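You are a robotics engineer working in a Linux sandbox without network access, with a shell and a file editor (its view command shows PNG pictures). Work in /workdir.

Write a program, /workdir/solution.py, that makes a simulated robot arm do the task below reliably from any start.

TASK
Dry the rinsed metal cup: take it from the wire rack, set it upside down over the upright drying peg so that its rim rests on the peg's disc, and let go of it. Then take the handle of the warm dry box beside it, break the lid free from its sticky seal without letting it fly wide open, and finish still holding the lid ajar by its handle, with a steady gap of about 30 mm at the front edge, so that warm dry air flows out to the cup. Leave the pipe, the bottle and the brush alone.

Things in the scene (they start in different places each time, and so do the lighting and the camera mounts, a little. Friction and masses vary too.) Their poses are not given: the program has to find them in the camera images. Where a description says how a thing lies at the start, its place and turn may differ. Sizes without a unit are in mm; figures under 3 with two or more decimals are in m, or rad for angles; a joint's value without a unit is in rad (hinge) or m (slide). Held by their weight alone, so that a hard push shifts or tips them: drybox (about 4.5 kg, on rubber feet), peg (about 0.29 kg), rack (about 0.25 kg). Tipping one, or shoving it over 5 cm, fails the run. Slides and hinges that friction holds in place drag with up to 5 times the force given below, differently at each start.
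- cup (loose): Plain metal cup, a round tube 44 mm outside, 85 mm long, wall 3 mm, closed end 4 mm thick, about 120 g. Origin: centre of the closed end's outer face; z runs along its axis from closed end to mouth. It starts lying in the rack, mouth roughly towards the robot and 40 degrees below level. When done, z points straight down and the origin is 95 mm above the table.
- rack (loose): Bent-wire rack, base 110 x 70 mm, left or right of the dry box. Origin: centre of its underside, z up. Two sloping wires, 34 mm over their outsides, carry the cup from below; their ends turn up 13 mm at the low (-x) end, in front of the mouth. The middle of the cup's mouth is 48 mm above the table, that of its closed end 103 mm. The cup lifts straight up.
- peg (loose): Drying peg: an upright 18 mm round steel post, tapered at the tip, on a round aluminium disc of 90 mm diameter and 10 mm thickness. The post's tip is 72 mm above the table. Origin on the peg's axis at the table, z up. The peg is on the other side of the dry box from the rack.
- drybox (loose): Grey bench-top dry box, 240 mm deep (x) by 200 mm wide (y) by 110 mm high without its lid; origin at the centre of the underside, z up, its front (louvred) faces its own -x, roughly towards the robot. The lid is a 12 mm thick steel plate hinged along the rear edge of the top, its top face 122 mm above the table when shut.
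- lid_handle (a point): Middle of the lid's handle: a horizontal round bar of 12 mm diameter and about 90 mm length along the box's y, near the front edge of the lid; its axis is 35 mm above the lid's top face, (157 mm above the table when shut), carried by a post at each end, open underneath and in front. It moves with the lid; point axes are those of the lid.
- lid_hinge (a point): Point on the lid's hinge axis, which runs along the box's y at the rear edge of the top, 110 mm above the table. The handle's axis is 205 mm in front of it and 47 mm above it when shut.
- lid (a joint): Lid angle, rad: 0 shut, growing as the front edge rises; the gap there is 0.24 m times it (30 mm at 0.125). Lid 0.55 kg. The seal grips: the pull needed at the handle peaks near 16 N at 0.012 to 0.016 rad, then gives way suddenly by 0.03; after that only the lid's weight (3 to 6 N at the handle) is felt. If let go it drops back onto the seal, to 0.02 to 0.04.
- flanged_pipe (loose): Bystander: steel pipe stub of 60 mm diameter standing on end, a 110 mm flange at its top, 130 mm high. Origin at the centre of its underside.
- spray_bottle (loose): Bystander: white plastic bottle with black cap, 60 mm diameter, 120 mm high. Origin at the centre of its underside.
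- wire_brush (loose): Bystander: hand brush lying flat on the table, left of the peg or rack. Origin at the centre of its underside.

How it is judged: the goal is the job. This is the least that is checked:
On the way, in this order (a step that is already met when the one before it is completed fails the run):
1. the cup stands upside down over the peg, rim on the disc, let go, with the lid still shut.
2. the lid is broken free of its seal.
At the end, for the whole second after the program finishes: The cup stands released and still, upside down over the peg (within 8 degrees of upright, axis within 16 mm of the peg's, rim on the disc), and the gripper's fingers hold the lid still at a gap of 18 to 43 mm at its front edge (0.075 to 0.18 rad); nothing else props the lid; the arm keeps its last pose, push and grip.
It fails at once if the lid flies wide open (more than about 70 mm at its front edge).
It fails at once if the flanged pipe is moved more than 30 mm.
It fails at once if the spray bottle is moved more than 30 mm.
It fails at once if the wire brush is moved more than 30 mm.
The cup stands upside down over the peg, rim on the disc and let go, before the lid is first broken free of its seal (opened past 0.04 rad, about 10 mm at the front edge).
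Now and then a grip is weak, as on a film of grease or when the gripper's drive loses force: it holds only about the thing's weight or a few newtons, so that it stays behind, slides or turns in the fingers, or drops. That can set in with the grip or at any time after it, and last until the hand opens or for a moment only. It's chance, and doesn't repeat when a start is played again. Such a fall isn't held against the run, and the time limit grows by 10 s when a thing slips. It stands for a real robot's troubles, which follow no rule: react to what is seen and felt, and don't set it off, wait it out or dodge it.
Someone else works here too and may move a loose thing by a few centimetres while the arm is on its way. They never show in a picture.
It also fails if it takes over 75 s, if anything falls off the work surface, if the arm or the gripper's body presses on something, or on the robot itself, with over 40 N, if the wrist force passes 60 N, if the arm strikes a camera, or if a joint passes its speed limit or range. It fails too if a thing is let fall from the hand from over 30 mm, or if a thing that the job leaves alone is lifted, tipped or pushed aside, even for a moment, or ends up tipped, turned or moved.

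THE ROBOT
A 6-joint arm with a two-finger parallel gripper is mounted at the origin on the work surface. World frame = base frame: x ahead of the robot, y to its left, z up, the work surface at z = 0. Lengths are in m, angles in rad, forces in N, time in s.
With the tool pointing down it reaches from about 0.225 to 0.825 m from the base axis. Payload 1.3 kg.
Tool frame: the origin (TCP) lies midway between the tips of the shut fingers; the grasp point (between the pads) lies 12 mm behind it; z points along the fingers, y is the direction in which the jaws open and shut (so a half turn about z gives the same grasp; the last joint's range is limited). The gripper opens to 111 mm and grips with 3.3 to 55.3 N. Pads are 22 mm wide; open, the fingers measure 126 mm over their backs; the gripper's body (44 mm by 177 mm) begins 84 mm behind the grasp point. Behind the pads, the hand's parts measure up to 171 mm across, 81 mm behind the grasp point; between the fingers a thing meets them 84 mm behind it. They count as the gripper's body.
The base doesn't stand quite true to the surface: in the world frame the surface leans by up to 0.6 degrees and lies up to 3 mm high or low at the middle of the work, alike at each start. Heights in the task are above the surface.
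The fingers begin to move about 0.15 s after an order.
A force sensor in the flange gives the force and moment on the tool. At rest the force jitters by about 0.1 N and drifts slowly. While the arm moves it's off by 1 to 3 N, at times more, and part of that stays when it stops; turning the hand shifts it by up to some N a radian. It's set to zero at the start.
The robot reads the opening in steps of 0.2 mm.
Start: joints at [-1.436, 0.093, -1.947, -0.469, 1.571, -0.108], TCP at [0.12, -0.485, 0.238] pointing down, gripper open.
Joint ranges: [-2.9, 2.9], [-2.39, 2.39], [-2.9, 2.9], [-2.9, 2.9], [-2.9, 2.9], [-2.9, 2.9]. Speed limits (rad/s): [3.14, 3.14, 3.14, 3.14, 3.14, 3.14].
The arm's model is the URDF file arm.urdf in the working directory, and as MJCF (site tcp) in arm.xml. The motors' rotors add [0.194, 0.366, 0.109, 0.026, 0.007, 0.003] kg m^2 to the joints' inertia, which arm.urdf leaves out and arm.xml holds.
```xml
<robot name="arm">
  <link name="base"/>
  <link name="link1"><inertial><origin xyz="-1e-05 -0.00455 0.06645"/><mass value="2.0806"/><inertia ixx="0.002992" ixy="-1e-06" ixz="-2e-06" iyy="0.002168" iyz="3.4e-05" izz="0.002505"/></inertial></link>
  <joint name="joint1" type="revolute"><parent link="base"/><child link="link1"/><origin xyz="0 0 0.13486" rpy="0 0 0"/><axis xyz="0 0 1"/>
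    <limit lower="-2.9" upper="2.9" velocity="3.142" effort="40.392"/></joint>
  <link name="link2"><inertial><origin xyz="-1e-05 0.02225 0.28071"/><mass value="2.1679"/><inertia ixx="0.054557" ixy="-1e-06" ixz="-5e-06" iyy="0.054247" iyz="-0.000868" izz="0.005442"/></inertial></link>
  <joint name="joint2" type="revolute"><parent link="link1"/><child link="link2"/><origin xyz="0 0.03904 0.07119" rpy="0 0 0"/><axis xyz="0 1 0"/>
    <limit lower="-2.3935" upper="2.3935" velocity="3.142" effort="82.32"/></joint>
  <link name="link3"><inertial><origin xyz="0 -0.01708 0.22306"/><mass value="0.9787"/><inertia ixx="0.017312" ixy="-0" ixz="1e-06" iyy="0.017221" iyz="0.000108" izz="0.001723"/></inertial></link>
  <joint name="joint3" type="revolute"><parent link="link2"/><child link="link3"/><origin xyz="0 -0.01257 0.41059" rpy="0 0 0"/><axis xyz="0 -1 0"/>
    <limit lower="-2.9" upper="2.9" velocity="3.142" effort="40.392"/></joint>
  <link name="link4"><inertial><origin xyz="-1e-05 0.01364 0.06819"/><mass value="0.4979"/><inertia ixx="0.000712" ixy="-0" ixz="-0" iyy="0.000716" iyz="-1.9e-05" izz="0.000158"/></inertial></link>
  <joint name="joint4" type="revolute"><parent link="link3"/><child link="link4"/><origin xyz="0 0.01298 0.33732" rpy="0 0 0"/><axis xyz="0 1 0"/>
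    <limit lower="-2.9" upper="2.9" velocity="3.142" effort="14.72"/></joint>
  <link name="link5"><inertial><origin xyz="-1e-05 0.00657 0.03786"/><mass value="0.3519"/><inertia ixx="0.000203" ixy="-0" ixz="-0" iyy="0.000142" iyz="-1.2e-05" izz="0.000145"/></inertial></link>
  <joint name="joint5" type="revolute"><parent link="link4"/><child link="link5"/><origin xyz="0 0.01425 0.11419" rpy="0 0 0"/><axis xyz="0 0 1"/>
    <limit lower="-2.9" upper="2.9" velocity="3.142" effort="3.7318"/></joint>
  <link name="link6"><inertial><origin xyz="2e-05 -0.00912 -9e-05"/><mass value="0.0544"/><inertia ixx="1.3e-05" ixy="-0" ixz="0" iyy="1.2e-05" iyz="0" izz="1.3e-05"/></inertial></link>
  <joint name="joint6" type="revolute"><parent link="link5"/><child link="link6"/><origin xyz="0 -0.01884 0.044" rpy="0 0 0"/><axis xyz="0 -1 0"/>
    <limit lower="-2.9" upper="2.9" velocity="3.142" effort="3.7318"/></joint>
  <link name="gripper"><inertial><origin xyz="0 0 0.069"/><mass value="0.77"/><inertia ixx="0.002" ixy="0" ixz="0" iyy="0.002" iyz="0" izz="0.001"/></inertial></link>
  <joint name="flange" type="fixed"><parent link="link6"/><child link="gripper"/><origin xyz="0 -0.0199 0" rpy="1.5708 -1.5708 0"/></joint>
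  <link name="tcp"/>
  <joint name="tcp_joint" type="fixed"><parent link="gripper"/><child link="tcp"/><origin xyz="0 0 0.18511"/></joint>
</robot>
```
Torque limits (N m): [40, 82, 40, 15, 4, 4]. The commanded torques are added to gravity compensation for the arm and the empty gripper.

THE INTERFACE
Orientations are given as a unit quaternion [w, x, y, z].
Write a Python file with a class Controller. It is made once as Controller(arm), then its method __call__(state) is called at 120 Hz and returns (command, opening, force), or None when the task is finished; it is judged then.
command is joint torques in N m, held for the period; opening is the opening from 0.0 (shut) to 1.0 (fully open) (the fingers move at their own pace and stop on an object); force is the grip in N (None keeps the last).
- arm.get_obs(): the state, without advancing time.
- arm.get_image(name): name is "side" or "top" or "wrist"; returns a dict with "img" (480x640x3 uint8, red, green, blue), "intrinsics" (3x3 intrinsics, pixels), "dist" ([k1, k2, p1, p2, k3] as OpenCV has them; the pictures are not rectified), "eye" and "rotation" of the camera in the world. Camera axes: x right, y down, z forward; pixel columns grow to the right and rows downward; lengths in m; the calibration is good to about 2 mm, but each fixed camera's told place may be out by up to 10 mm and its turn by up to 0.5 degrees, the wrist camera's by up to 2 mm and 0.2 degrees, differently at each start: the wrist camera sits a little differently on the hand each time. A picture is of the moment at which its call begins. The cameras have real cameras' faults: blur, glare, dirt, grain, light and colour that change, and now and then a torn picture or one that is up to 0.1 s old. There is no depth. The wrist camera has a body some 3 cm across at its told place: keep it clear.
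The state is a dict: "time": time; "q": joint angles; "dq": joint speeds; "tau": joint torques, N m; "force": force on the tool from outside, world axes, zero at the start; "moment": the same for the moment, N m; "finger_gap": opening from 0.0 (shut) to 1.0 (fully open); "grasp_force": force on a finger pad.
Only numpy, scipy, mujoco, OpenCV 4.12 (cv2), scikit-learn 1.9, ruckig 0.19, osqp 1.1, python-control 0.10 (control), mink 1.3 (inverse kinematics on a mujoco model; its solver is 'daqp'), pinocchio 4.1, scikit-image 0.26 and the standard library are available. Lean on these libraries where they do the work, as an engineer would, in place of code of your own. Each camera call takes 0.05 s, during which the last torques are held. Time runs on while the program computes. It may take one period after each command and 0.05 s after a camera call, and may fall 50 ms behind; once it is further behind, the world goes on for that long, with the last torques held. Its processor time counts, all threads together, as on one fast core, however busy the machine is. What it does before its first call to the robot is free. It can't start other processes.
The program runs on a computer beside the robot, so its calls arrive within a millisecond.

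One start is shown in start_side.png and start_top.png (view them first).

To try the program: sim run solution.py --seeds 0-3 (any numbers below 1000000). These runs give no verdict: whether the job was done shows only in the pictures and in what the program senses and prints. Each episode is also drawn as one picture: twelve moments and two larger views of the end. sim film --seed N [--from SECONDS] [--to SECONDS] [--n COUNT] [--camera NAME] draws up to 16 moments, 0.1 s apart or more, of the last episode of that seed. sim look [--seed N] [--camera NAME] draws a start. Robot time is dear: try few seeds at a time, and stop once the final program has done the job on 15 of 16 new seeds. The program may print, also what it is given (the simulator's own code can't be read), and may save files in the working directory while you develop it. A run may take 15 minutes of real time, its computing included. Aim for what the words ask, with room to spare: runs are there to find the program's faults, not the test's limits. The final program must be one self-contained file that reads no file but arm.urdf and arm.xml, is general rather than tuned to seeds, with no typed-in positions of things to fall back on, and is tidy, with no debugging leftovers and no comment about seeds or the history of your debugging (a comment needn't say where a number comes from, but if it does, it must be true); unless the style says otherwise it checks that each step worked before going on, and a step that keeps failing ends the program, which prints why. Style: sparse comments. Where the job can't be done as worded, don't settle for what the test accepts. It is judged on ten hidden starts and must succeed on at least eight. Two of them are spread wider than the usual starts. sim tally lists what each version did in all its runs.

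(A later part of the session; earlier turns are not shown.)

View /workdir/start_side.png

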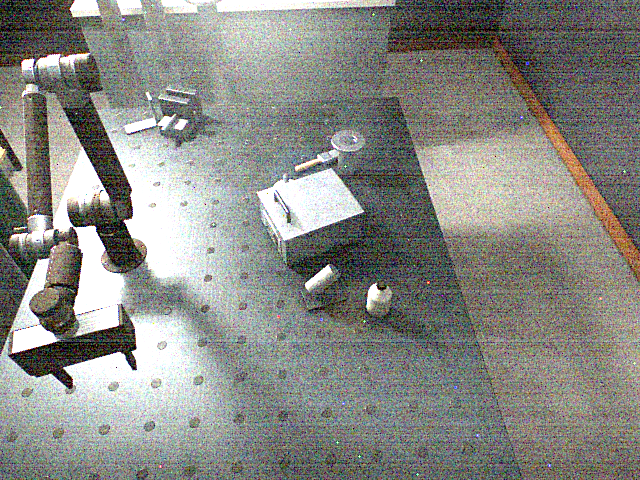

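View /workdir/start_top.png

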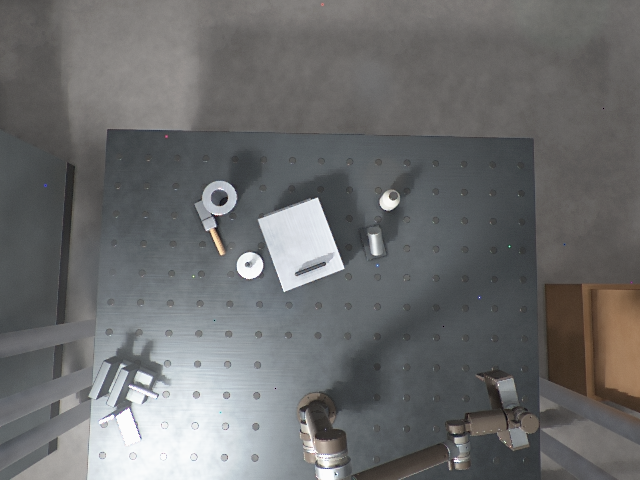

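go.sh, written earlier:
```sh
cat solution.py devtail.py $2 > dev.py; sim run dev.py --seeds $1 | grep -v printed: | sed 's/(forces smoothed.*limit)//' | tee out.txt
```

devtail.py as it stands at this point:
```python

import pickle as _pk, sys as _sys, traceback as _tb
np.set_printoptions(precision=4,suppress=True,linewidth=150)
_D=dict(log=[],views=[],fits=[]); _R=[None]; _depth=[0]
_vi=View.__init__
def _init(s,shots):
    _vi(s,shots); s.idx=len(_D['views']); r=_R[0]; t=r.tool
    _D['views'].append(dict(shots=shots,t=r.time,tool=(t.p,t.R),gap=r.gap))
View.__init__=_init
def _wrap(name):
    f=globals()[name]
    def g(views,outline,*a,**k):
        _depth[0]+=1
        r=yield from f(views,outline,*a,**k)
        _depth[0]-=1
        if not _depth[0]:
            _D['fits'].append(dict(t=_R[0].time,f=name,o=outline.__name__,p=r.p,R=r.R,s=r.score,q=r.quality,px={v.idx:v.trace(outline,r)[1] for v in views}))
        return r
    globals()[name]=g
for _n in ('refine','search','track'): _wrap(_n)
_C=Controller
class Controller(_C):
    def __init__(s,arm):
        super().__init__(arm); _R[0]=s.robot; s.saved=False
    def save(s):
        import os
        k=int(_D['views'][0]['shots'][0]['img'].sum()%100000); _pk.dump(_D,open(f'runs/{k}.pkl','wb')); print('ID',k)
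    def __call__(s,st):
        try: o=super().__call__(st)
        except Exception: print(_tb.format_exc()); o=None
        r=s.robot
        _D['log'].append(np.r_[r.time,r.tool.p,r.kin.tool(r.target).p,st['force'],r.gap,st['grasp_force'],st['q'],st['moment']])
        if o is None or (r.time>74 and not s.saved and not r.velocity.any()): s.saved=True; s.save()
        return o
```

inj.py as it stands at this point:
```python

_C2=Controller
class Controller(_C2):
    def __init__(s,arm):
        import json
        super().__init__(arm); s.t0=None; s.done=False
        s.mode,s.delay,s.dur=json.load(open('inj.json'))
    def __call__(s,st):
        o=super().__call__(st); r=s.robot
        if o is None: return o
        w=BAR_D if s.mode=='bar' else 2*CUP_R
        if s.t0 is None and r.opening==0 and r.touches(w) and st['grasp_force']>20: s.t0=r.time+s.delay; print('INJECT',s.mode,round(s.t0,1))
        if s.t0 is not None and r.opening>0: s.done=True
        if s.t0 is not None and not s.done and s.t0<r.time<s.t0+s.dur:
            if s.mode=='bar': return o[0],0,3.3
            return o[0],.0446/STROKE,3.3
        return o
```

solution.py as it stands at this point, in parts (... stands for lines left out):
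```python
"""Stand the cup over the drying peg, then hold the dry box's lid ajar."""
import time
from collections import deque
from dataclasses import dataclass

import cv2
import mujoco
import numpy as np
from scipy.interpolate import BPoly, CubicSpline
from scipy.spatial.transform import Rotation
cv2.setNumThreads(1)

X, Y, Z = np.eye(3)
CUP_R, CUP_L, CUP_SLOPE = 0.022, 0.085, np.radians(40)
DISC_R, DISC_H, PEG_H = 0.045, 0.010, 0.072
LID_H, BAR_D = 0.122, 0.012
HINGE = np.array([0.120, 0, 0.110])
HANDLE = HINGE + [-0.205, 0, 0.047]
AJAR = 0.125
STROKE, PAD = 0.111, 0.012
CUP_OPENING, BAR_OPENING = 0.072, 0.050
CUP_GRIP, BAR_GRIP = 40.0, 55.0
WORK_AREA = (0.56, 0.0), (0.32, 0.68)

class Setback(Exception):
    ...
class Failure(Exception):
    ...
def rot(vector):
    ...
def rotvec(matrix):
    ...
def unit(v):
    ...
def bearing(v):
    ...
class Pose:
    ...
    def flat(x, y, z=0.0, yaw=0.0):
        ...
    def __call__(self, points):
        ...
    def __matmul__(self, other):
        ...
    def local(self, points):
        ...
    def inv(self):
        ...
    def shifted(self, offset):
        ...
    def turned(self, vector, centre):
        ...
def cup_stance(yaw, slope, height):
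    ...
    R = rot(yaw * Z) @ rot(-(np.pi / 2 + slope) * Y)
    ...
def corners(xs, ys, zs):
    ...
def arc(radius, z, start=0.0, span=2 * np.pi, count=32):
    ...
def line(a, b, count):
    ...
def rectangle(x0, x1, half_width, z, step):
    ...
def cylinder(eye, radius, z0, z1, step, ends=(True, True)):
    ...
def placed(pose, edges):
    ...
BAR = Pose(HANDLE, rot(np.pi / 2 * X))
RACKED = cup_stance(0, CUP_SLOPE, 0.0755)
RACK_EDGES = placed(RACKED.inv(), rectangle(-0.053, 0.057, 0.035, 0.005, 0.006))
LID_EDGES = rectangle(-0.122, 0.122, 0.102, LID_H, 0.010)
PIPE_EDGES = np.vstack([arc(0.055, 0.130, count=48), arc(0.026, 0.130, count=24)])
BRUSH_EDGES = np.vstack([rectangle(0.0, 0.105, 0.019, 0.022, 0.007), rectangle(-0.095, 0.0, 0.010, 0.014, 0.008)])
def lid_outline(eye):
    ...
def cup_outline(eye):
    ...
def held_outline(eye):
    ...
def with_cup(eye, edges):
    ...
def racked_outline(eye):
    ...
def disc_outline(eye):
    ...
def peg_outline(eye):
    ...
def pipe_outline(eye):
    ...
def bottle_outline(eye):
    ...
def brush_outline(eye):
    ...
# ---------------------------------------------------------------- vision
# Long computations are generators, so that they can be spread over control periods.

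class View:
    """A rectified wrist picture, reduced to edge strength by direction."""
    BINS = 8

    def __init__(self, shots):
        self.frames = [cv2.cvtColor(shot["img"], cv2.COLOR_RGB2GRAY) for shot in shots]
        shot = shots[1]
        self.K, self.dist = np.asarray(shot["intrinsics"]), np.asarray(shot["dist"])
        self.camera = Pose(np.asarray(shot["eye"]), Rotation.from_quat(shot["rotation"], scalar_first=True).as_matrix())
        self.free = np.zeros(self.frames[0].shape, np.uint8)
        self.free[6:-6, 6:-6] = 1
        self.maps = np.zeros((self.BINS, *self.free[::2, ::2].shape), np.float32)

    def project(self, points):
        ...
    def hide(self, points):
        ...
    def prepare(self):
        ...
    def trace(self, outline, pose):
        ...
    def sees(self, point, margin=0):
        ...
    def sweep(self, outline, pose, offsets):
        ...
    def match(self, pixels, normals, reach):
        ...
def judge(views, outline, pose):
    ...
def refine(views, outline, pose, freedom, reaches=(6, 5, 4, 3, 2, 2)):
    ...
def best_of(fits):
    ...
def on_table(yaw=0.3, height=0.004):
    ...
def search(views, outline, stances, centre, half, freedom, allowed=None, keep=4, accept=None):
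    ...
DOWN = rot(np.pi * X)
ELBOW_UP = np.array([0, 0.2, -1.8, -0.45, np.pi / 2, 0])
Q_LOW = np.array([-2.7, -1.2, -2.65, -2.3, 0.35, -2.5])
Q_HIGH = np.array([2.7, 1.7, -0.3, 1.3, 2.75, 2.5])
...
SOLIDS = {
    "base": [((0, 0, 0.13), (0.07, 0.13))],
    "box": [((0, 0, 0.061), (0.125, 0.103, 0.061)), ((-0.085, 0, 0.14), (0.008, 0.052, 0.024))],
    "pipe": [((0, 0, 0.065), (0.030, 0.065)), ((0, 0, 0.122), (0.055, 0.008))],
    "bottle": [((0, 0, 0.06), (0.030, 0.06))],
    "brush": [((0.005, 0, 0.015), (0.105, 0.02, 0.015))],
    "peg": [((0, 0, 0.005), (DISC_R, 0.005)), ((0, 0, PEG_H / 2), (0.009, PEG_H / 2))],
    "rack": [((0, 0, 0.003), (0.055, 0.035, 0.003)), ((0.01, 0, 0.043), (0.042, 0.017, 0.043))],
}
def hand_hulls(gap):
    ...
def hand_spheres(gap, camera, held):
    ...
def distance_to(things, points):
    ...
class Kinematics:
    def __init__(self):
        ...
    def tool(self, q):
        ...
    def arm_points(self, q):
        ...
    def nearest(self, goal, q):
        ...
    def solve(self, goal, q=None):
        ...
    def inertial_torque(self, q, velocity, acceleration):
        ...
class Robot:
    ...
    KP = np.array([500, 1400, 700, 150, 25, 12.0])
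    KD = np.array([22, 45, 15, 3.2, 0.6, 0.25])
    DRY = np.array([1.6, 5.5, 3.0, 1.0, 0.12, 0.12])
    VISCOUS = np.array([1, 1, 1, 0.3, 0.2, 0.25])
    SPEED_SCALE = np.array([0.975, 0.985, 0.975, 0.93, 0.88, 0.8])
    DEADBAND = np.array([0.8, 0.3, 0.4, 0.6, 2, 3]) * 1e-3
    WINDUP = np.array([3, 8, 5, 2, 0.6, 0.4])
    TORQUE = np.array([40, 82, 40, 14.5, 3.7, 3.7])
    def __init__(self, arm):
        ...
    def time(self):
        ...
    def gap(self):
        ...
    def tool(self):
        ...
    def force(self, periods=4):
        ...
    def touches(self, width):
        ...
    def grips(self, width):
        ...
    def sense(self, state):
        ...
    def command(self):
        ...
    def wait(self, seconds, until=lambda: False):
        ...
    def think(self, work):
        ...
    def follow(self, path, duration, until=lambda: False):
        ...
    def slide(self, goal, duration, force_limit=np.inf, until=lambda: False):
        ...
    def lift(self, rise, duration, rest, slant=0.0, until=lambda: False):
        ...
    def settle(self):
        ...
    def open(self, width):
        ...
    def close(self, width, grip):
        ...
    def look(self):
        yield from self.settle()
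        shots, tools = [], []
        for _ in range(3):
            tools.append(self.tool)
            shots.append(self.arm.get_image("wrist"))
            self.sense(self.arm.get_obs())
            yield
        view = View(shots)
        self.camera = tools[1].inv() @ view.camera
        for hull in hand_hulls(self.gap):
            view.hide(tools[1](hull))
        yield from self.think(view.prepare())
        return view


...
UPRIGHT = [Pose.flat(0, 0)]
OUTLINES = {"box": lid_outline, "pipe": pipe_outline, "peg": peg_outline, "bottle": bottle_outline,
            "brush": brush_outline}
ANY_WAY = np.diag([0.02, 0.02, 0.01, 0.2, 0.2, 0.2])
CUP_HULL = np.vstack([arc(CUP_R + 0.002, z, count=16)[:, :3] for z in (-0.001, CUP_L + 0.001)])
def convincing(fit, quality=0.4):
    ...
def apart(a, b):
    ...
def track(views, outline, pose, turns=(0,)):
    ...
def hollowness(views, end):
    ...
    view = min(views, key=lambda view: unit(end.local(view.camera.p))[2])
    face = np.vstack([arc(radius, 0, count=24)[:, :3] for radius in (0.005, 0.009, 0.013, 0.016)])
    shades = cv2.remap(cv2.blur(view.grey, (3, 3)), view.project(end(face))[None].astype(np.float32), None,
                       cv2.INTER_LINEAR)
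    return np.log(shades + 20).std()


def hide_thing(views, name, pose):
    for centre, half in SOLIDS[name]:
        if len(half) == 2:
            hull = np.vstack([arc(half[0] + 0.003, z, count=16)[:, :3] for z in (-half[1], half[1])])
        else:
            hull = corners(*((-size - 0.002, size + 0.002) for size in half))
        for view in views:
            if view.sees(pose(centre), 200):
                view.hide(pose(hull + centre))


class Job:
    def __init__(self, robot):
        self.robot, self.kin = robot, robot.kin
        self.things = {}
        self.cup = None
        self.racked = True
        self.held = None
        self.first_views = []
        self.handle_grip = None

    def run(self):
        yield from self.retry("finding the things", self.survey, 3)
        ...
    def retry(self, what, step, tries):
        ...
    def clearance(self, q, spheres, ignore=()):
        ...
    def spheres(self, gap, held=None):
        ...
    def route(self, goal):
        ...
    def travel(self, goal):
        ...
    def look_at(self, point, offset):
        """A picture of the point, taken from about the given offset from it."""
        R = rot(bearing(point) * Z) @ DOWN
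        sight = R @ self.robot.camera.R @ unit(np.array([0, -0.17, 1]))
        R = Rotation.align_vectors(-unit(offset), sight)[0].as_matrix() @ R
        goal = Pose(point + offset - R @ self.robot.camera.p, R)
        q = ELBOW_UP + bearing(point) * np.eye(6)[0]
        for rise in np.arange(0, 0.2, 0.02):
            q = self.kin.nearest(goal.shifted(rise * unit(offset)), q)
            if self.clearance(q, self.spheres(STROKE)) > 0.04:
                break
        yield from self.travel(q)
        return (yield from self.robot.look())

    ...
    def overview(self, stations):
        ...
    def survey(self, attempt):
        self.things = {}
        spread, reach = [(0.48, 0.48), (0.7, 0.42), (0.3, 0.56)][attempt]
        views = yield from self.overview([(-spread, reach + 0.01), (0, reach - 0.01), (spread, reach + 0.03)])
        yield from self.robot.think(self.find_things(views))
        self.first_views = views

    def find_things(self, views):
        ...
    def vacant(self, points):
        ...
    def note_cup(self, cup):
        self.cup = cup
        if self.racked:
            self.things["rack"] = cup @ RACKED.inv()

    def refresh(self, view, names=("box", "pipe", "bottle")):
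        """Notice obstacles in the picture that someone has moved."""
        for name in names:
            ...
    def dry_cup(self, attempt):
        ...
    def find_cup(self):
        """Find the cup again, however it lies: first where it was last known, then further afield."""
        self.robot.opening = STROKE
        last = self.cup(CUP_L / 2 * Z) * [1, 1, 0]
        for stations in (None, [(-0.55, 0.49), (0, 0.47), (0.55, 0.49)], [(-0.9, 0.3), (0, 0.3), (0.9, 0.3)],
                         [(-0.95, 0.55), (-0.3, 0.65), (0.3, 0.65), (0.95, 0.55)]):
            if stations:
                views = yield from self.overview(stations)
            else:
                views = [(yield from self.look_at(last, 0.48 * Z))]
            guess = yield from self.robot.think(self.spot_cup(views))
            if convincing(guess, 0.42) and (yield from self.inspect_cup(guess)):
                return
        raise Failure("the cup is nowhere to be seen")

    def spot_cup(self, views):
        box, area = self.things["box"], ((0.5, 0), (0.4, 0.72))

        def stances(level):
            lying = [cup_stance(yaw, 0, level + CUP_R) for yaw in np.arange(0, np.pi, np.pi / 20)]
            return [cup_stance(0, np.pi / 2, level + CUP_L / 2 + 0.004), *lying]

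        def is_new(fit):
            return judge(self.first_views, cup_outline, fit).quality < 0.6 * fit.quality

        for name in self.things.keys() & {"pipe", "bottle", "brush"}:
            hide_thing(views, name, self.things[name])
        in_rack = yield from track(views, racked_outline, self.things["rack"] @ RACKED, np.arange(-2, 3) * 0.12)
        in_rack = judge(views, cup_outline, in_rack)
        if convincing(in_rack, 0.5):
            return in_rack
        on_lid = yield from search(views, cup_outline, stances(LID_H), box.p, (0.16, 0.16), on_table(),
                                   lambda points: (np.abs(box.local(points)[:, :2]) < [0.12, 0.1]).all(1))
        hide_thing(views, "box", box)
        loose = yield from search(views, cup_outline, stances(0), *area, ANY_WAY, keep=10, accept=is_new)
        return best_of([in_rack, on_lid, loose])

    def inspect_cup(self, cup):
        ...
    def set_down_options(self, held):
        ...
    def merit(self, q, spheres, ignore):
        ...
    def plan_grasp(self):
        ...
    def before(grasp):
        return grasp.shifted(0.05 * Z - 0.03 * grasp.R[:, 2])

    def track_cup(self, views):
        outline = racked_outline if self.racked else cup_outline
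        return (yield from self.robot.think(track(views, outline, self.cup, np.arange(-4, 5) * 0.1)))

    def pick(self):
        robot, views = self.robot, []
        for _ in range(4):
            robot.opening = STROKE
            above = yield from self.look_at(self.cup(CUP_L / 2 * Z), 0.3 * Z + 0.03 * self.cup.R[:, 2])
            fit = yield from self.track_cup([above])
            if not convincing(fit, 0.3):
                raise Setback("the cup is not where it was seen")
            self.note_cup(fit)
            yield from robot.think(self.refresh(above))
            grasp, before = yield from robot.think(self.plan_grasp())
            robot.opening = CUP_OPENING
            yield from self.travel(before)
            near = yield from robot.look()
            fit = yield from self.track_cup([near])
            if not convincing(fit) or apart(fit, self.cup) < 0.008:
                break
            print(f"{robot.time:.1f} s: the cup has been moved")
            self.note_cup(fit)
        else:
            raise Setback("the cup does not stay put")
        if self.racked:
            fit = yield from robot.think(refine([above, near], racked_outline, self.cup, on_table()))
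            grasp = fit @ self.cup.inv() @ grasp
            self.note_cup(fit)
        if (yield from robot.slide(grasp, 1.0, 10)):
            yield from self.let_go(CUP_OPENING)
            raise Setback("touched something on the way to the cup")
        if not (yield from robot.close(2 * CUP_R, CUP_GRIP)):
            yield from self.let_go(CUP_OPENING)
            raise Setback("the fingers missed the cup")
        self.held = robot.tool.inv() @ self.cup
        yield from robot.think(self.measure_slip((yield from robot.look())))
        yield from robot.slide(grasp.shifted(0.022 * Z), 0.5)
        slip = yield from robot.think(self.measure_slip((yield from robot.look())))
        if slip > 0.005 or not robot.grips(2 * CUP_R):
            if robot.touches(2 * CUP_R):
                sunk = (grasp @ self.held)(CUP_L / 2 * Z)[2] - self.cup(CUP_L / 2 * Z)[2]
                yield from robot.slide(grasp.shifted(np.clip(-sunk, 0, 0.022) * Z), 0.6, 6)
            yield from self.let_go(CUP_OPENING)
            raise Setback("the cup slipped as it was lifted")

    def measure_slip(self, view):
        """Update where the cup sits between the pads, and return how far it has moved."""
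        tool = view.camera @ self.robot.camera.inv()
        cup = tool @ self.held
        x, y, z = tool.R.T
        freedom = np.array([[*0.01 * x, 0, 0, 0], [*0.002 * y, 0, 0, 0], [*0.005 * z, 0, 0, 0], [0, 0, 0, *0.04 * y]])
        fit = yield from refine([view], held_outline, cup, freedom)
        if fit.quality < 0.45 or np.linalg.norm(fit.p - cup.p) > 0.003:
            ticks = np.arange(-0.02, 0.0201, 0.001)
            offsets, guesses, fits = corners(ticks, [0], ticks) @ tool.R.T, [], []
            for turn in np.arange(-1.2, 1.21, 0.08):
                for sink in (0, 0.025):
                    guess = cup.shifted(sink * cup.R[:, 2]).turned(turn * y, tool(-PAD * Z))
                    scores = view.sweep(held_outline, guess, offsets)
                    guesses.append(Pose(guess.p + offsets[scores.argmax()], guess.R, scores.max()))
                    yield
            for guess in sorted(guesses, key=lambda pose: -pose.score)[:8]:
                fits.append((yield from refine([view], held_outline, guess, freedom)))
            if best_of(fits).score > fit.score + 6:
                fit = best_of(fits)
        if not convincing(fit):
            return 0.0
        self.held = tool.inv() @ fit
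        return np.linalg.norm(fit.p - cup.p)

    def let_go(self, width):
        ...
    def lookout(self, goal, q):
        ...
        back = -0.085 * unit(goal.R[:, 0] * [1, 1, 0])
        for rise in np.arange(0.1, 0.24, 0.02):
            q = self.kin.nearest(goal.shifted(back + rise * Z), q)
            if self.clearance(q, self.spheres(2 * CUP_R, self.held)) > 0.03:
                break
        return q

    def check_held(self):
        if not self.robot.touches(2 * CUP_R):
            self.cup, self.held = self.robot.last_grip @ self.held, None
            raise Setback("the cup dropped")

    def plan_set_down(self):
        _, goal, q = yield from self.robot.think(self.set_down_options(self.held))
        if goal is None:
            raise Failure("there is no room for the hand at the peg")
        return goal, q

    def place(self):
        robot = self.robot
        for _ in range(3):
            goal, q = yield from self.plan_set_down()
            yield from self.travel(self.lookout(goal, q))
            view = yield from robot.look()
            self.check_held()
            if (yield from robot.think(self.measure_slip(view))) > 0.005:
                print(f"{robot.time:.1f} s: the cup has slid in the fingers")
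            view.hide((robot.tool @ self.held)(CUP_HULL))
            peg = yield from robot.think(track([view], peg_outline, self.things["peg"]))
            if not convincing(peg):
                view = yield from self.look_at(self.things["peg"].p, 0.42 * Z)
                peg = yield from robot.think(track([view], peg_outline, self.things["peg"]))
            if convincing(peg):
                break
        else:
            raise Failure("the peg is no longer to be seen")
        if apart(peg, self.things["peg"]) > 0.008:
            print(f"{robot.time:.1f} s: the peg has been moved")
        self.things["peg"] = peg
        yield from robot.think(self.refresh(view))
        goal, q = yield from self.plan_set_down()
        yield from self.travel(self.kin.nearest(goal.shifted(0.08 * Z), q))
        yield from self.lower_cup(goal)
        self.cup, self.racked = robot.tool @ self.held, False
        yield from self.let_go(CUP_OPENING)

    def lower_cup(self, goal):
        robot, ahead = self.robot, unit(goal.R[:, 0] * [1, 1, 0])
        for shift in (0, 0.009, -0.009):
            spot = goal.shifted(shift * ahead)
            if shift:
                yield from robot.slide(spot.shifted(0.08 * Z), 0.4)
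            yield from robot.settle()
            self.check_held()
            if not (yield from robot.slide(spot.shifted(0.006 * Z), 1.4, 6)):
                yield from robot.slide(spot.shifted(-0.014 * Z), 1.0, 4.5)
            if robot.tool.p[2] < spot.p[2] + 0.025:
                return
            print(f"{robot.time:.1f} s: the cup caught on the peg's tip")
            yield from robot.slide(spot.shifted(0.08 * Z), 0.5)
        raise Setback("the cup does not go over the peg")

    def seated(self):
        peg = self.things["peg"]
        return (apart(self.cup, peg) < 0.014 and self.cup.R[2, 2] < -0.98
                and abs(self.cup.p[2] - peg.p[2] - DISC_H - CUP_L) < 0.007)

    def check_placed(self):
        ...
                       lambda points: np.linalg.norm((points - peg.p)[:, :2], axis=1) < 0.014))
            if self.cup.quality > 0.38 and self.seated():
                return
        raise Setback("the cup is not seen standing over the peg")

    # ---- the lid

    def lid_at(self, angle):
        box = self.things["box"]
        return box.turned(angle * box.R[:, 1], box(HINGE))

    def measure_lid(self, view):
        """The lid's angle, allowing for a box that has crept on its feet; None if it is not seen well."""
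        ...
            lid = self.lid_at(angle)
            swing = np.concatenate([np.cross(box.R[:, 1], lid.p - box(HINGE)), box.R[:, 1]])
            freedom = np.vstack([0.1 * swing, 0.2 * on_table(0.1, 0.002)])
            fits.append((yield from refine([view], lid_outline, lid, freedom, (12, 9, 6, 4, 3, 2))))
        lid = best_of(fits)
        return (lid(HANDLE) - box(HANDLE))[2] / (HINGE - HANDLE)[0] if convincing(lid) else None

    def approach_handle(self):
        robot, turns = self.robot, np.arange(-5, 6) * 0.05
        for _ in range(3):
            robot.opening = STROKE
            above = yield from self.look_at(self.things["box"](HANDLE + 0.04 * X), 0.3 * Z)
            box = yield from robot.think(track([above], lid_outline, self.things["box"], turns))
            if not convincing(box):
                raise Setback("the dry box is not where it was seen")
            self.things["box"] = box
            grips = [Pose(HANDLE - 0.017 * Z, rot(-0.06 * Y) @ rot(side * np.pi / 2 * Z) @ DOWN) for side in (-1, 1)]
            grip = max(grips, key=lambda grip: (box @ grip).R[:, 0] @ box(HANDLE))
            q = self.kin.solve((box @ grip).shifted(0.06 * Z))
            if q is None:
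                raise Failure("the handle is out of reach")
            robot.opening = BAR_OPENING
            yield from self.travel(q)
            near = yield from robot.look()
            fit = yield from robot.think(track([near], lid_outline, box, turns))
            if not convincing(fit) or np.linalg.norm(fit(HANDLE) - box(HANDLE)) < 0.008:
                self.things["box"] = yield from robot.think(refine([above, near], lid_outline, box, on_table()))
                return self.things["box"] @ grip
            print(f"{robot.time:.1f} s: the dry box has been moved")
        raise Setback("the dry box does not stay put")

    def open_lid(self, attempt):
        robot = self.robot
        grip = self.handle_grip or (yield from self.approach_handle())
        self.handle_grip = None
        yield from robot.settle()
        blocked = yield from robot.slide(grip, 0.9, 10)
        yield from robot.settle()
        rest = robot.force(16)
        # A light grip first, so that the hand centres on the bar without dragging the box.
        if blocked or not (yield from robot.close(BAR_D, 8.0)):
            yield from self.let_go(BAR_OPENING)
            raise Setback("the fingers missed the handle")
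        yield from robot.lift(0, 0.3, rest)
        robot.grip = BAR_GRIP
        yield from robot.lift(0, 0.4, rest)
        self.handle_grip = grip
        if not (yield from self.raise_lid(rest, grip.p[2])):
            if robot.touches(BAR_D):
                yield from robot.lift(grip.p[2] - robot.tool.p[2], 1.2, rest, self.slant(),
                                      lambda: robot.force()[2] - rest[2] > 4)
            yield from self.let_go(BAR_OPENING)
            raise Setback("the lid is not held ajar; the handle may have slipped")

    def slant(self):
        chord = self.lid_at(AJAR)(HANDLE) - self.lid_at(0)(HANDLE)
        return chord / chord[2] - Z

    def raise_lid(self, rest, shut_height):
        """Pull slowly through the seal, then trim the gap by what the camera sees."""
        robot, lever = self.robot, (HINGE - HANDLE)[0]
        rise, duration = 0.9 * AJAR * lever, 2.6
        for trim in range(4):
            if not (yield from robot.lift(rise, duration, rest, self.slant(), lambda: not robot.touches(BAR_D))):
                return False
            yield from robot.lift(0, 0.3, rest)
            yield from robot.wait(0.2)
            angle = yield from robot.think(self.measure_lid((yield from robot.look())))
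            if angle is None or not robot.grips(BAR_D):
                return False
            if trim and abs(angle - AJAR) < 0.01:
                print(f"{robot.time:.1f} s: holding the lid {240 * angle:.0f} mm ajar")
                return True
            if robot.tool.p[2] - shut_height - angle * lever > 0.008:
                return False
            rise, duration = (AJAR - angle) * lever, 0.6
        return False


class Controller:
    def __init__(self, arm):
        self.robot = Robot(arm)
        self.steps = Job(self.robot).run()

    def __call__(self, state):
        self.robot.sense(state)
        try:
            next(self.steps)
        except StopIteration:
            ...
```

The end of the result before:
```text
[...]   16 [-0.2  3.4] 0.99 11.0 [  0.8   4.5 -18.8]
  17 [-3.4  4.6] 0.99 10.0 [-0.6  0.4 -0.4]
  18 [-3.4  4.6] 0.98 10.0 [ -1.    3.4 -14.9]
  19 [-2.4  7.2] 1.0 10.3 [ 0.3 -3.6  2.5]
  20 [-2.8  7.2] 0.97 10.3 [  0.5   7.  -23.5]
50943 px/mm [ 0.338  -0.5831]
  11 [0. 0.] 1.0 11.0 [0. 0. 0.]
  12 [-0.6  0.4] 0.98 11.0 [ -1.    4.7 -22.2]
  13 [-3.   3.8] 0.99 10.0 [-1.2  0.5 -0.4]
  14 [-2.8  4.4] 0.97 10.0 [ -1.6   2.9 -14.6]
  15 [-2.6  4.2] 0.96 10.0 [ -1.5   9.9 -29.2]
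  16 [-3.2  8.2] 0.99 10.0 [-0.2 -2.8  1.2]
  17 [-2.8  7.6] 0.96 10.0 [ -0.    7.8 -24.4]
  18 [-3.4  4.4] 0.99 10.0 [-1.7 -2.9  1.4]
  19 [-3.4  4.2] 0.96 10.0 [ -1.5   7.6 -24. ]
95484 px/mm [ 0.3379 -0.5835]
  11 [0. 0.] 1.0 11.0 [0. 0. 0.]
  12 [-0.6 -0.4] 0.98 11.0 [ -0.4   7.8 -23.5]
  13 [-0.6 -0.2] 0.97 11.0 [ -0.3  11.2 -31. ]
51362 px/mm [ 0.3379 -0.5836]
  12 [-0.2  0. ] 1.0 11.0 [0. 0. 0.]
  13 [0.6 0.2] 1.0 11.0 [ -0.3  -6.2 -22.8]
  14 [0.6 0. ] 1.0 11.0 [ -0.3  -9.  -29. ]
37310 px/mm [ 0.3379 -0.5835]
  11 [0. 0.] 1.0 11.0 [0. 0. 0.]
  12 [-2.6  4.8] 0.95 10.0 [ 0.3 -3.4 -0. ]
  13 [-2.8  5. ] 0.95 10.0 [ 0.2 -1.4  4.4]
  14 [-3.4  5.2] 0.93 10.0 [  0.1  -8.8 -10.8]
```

```bash
cd /workdir; python - <<'E'
s=open('solution.py').read()
def cut(a,b,new=''):
    global s
    i=s.index(a); j=s.index(b,i); s=s[:i]+new+s[j:]
def rep(a,b):
    global s
    assert a in s,a
    s=s.replace(a,b)
rep("import time\n","import copy\nimport time\n")
rep("HANDLE = HINGE + [-0.205, 0, 0.047]","LEVER = 0.205\nHANDLE = HINGE + [-LEVER, 0, 0.047]")
cut("    def lid_at","    def approach_handle")
rep("self.raise_lid(rest, grip.p[2])","self.raise_lid(rest)")
rep("        self.handle_grip = None\n\n    def run","        self.handle_grip = None\n        self.shut = None\n\n    def run")
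cut("    def slant","class Controller",'''    def slant(self):
        chord = self.things["box"].R @ (rot(AJAR * Y) - np.eye(3)) @ (HANDLE - HINGE)
        return chord / chord[2] - Z

    def raise_lid(self, rest):
        """Pull slowly through the seal. While the bar stays put in the fingers, the hand's rise gives the gap."""
        robot = self.robot
        gripped = yield from robot.look()
        self.shut = self.shut or gripped
        shift, per_metre = bar_shift(self.shut, gripped)
        ahead = np.clip(gripped.tool.p[2] - self.shut.tool.p[2] + shift[0] / per_metre[0], 0, 0.007)
        height = gripped.tool.p[2] - ahead + AJAR * LEVER
        for duration in (2.8, 0.5, 0.5, 0.5):
            if not (yield from robot.lift(height - robot.tool.p[2], duration, rest, self.slant(),
                                          lambda: not robot.grips(BAR_D))):
                return False
            yield from robot.lift(0, 0.3, rest)
            yield from robot.wait(0.3)
            view = yield from robot.look()
            slipped = np.linalg.norm(bar_shift(gripped, view)[0]) > 1.8
            if slipped or not robot.grips(BAR_D) or rest[2] - robot.force(16)[2] > 15:
                return False
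            error = view.tool.p[2] - height
            if abs(error) < 0.0018:
                print(f"{robot.time:.1f} s: holding the lid {240 * (AJAR + error / LEVER):.0f} mm ajar")
                return True
        return False


''')
rep("def hide_thing",'''def bar_shift(before, after):
    """How many pixels the end of the gripped handle has moved, and how many a metre up the fingers would make."""
    end, higher = before.project(before.tool([[0.045, 0, -0.017], [0.045, 0, -0.018]]))
    patch, window = (cv2.getRectSubPix(np.sqrt(view.grey + 20), (size, size), tuple(end))
                     for view, size in ((before, 31), (after, 61)))
    likeness = cv2.matchTemplate(window, patch, cv2.TM_CCOEFF_NORMED)
    likeness = cv2.resize(likeness, None, fx=5, fy=5, interpolation=cv2.INTER_CUBIC)
    return (np.array(cv2.minMaxLoc(likeness)[3]) - len(likeness) // 2) / 5, (higher - end) / 0.001


def hide_thing''')
rep("    def __init__(self, shots):\n","    def __init__(self, shots, tool):\n        self.tool = tool\n")
rep("View(shots)","View(shots, tools[1])"); rep("tools[1].inv()","view.tool.inv()"); rep("tools[1](hull)","view.tool(hull)")
rep("tool = view.camera @ self.robot.camera.inv()","tool = view.tool")
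rep('''        yield from self.robot.think(self.find_things(views))
        self.first_views = views
''','''        self.first_views = copy.deepcopy(views)
        yield from self.robot.think(self.find_things(views))
''')
rep("[0.12, 0.1]).all(1))","[0.12, 0.1]).all(1),\n                                   keep=8, accept=is_new)")
rep('''        last = self.cup(CUP_L / 2 * Z) * [1, 1, 0]
''','''        if self.racked:
            fit = yield from self.track_cup([(yield from self.look_down_on_cup())])
            if convincing(fit, 0.45):
                return self.note_cup(fit)
        last = self.cup(CUP_L / 2 * Z) * [1, 1, 0]
''')
rep('''            robot.opening = STROKE
            above = yield from self.look_at(self.cup(CUP_L / 2 * Z), 0.3 * Z + 0.03 * self.cup.R[:, 2])
''','''            above = yield from self.look_down_on_cup()
''')
rep("    def pick(self):\n        robot, views = self.robot, []",'''    def look_down_on_cup(self):
        self.robot.opening = STROKE
        return (yield from self.look_at(self.cup(CUP_L / 2 * Z), 0.3 * Z + 0.03 * self.cup.R[:, 2]))

    def pick(self):
        robot = self.robot''')
rep('''            raise Setback("the fingers missed the cup")''','''            self.racked = False
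            raise Setback("the fingers missed the cup")''')
rep("self.cup, self.held = self.robot.last_grip @ self.held, None","self.cup, self.held, self.racked = self.robot.last_grip @ self.held, None, False")
cut("    def place(self)","    def seated",'''    def inspect_hand(self, view):
        """Check the cup in the hand and mask it in the picture; True if it has slid."""
        self.check_held()
        slid = (yield from self.robot.think(self.measure_slip(view))) > 0.003
        if slid:
            print(f"{self.robot.time:.1f} s: the cup has slid in the fingers")
        view.hide((view.tool @ self.held)(CUP_HULL))
        return slid

    def sight_peg(self):
        """Find the peg from close by with the cup in hand; True if it has been moved."""
        robot, known = self.robot, self.things["peg"]
        yield from self.travel(self.lookout(*(yield from self.plan_set_down())))
        for offset in (None, 0.42 * Z, 0.45 * Z - 0.12 * unit(known.p)):
            view = yield from (robot.look() if offset is None else self.look_at(known.p, offset))
            yield from self.inspect_hand(view)
            peg = yield from robot.think(track([view], peg_outline, known))
            if convincing(peg, 0.45):
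                self.things["peg"] = peg
                yield from robot.think(self.refresh(view))
                return apart(peg, known) > 0.006
        raise Failure("the peg is no longer to be seen")

    def place(self):
        robot, caught = self.robot, 0
        for _ in range(4):
            if (yield from self.sight_peg()):
                print(f"{robot.time:.1f} s: the peg has been moved")
                caught = 0
            # A cup that has turned a little in the fingers looks the same, so a miss is followed by a nudge.
            nudge = (0, 0.009, -0.009, 0)[caught]
            goal = yield from self.hover(nudge)
            view = yield from robot.look()
            slid = yield from self.inspect_hand(view)
            peg = yield from robot.think(track([view], disc_outline, self.things["peg"]))
            if peg.quality > 0.6 and peg.score > 8 and apart(peg, self.things["peg"]) > 0.006:
                continue
            if slid:
                goal = yield from self.hover(nudge)
                yield from robot.settle()
            if not (yield from robot.slide(goal.shifted(0.005 * Z), 1.4, 6)):
                yield from robot.slide(goal.shifted(-0.015 * Z), 1.0, 4.5)
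            self.check_held()
            if robot.tool.p[2] < goal.p[2] + 0.03:
                self.cup, self.racked = robot.tool @ self.held, False
                return (yield from self.let_go(CUP_OPENING))
            print(f"{robot.time:.1f} s: the cup caught on the peg's tip")
            caught += 1
            yield from robot.slide(goal.shifted(0.08 * Z), 0.5)
        raise Failure("the cup does not go over the peg")

    def hover(self, nudge):
        goal, q = yield from self.plan_set_down()
        goal = goal.shifted(nudge * unit(goal.R[:, 0] * [1, 1, 0]))
        yield from self.travel(self.kin.nearest(goal.shifted(0.085 * Z), q))
        return goal

''')
rep("self.clearance(q, self.spheres(STROKE)) > 0.04","self.clearance(q, self.spheres(STROKE, self.held)) > 0.04")
rep('''    def check_held(self):
        if not self.robot.touches(2 * CUP_R):
            self.cup, self.held, self.racked = self.robot.last_grip @ self.held, None, False
''','''    def check_held(self):
        if not self.robot.touches(2 * CUP_R):
            self.cup, self.racked = self.robot.last_grip @ self.held, False
            yield from self.let_go(CUP_OPENING)
''')
s=s.replace("    self.check_held()","    yield from self.check_held()")
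open('solution.py','w').write(s)
d=open('devtail.py').read().replace("def _init(s,shots):","def _init(s,shots,tool):").replace("_vi(s,shots)","_vi(s,shots,tool)").replace("t=r.tool","t=tool")
open('devtail.py','w').write(d)
E
sed -i 's/.0446\/STROKE,3.3/.0475\/STROKE,40/' inj.py
echo '["cup",3.3,0.5]' > inj.json; bash go.sh 31 inj.py
echo '["cup",4.6,0.5]' > inj.json; bash go.sh 32 inj.py
echo '["cup",2.6,0.05]' > inj.json; bash go.sh 33 inj.py
```

```text
seed 31: stopped at 52.58 s: the program stopped with an error, or used up its computing time (52.58 s, 0.61 s of it while the program computed)
  peaks : {'wrist_N': 3.26, 'joint_speed': 0.57}; upsets: ['peg was moved 18 mm at 15.5 s']
    Traceback (most recent call last):
      File "/workdir/dev.py", line 1241, in __call__
        o=super().__call__(st); r=s.robot
      File "/workdir/dev.py", line 1231, in __call__
        if o is None or (r.time>74 and not s.saved and not r.velocity.any()): s.saved=True; s.save()
                                                                                            ~~~~~~^^
      File "/workdir/dev.py", line 1225, in save
        k=int(_D['views'][0]['shots'][0]['img'].sum()%100000); _pk.dump(_D,open(f'runs/{k}.pkl','wb')); print('ID',k)
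                                                               ~~~~~~~~^^^^^^^^^^^^^^^^^^^^^^^^^^^^^^^
    OSError: [Errno 27] File too large
    INJECT cup 15.9
    18.5 s: the cup dropped
    27.4 s: found no clear grasp on the cup
    35.8 s: found no clear grasp on the cup
    44.2 s: found no clear grasp on the cup
    52.6 s: found no clear grasp on the cup
    52.6 s: stopping: standing the cup over the peg failed 5 times
seed 31 drawn, picture: /workdir/pics/film_38_31.png
1 run
seed 32: stopped at 58.21 s: the program stopped with an error, or used up its computing time (58.21 s, 0.45 s of it while the program computed)
  peaks : {'wrist_N': 6.99, 'joint_speed': 0.54}
    Traceback (most recent call last):
      File "/workdir/dev.py", line 1241, in __call__
        o=super().__call__(st); r=s.robot
      File "/workdir/dev.py", line 1231, in __call__
        if o is None or (r.time>74 and not s.saved and not r.velocity.any()): s.saved=True; s.save()
                                                                                            ~~~~~~^^
      File "/workdir/dev.py", line 1225, in save
        k=int(_D['views'][0]['shots'][0]['img'].sum()%100000); _pk.dump(_D,open(f'runs/{k}.pkl','wb')); print('ID',k)
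                                                               ~~~~~~~~^^^^^^^^^^^^^^^^^^^^^^^^^^^^^^^
    OSError: [Errno 27] File too large
    INJECT cup 17.8
    18.1 s: the cup has slid in the fingers
    20.8 s: the cup dropped
    39.4 s: the cup caught on the peg's tip
    45.6 s: the cup caught on the peg's tip
    51.7 s: the cup caught on the peg's tip
    57.7 s: the cup caught on the peg's tip
    58.2 s: stopping: the cup does not go over the peg
seed 32 drawn, picture: /workdir/pics/film_39_32.png
1 run
seed 33: ran (36.37 s)
  peaks : {'wrist_N': 13.99, 'joint_speed': 0.54}; upsets: ['peg was moved 18 mm at 18.2 s']
    INJECT cup 16.1
    19.6 s: the cup has slid in the fingers
    19.6 s: the peg has been moved
    35.1 s: holding the lid 29 mm ajar
    ID 37310
seed 33 drawn, picture: /workdir/pics/film_40_33.png
1 run
```

View /workdir/pics/film_38_31.png

View /workdir/pics/film_39_32.png

```bash
cd /workdir; ls -laS runs | head -4; python show.py 37310 5 8 | tail -n +11
```

View /workdir/m.png

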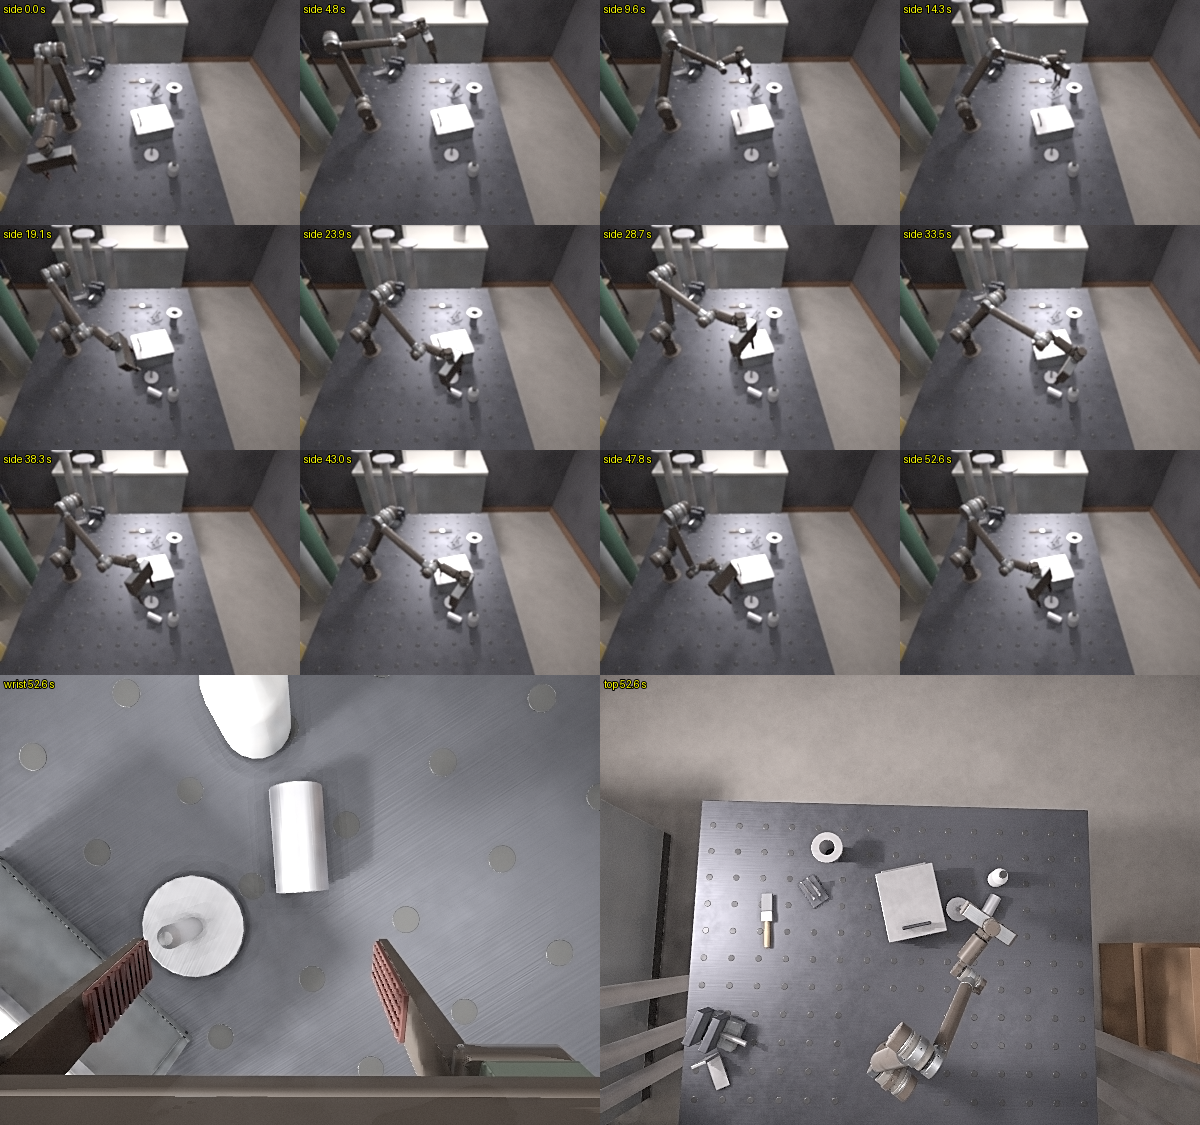

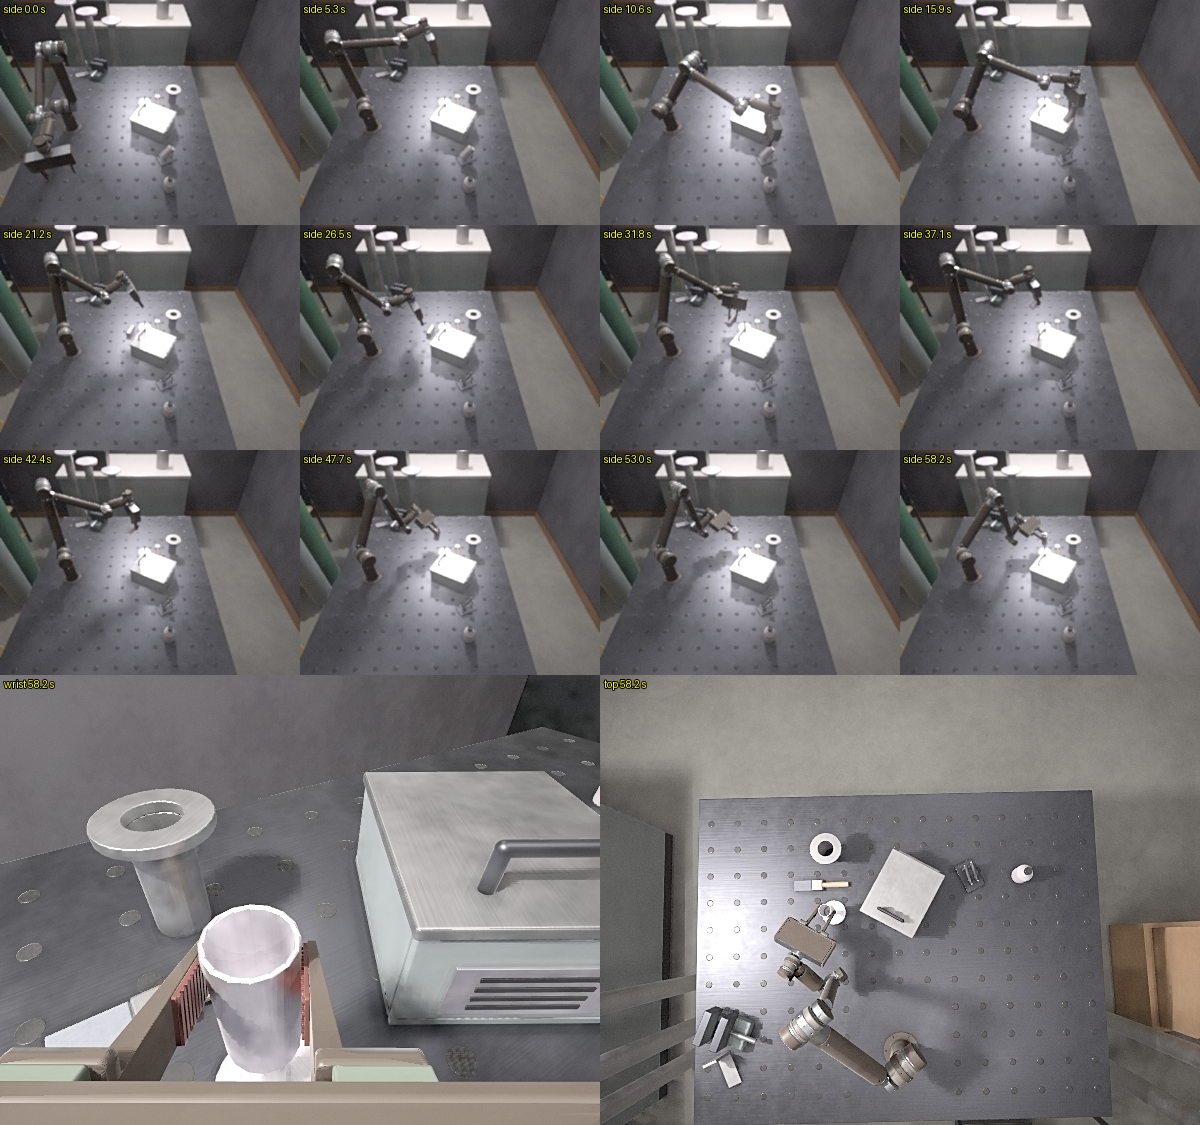

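```text
total 883352
-rw-r--r-- 1 agent agent 67108864 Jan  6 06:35 11694.pkl
-rw-r--r-- 1 agent agent 67108864 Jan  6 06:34 40655.pkl
-rw-r--r-- 1 agent agent 64953939 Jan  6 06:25 17064.pkl
12.1 refine racked_outline [3, 4] [0.6489 0.3145 0.1017] [-0.7609  0.0888 -0.6428] yaw -0.116 s 65 q 0.52
14.0 refine held_outline [5] [0.6468 0.3146 0.0998] [-0.7643  0.0894 -0.6387] yaw -0.116 s 23 q 0.59
15.3 refine held_outline [6] [0.6461 0.3148 0.1207] [-0.7591  0.0889 -0.6448] yaw -0.117 s 26 q 0.64
19.6 refine held_outline [7] [ 0.4476 -0.265   0.1863] [ 0.092  -0.0491 -0.9945] yaw -0.524 s 32 q 0.61
19.6 track peg_outline [7] [ 0.5244 -0.2979 -0.0015] [0. 0. 1.] yaw -0.000 s 40 q 0.80
19.6 track lid_outline [7] [ 0.541  -0.083  -0.0009] [0. 0. 1.] yaw -0.097 s 15 q 0.77
19.6 track bottle_outline [7] [ 0.6851 -0.3212  0.0019] [0. 0. 1.] yaw -0.000 s 12 q 0.69
20.9 refine held_outline [8] [ 0.5242 -0.2984  0.1786] [-0.0358  0.0164 -0.9992] yaw -0.523 s 29 q 0.60
20.9 track disc_outline [8] [ 0.5244 -0.2978 -0.0015] [0. 0. 1.] yaw -0.000 s 24 q 0.81
25.0 search cup_outline [9] [ 0.5154 -0.2951  0.0921] [ 0. -0. -1.] yaw -3.142 s 26 q 0.62
26.4 track lid_outline [10] [ 0.5411 -0.0834 -0.0004] [0. 0. 1.] yaw -0.090 s 70 q 0.91
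28.5 track lid_outline [11] [ 0.5385 -0.0851 -0.0003] [0. 0. 1.] yaw -0.088 s 63 q 0.89
28.5 refine lid_outline [10, 11] [ 0.5397 -0.0842 -0.0017] [0. 0. 1.] yaw -0.093 s 109 q 0.79
```

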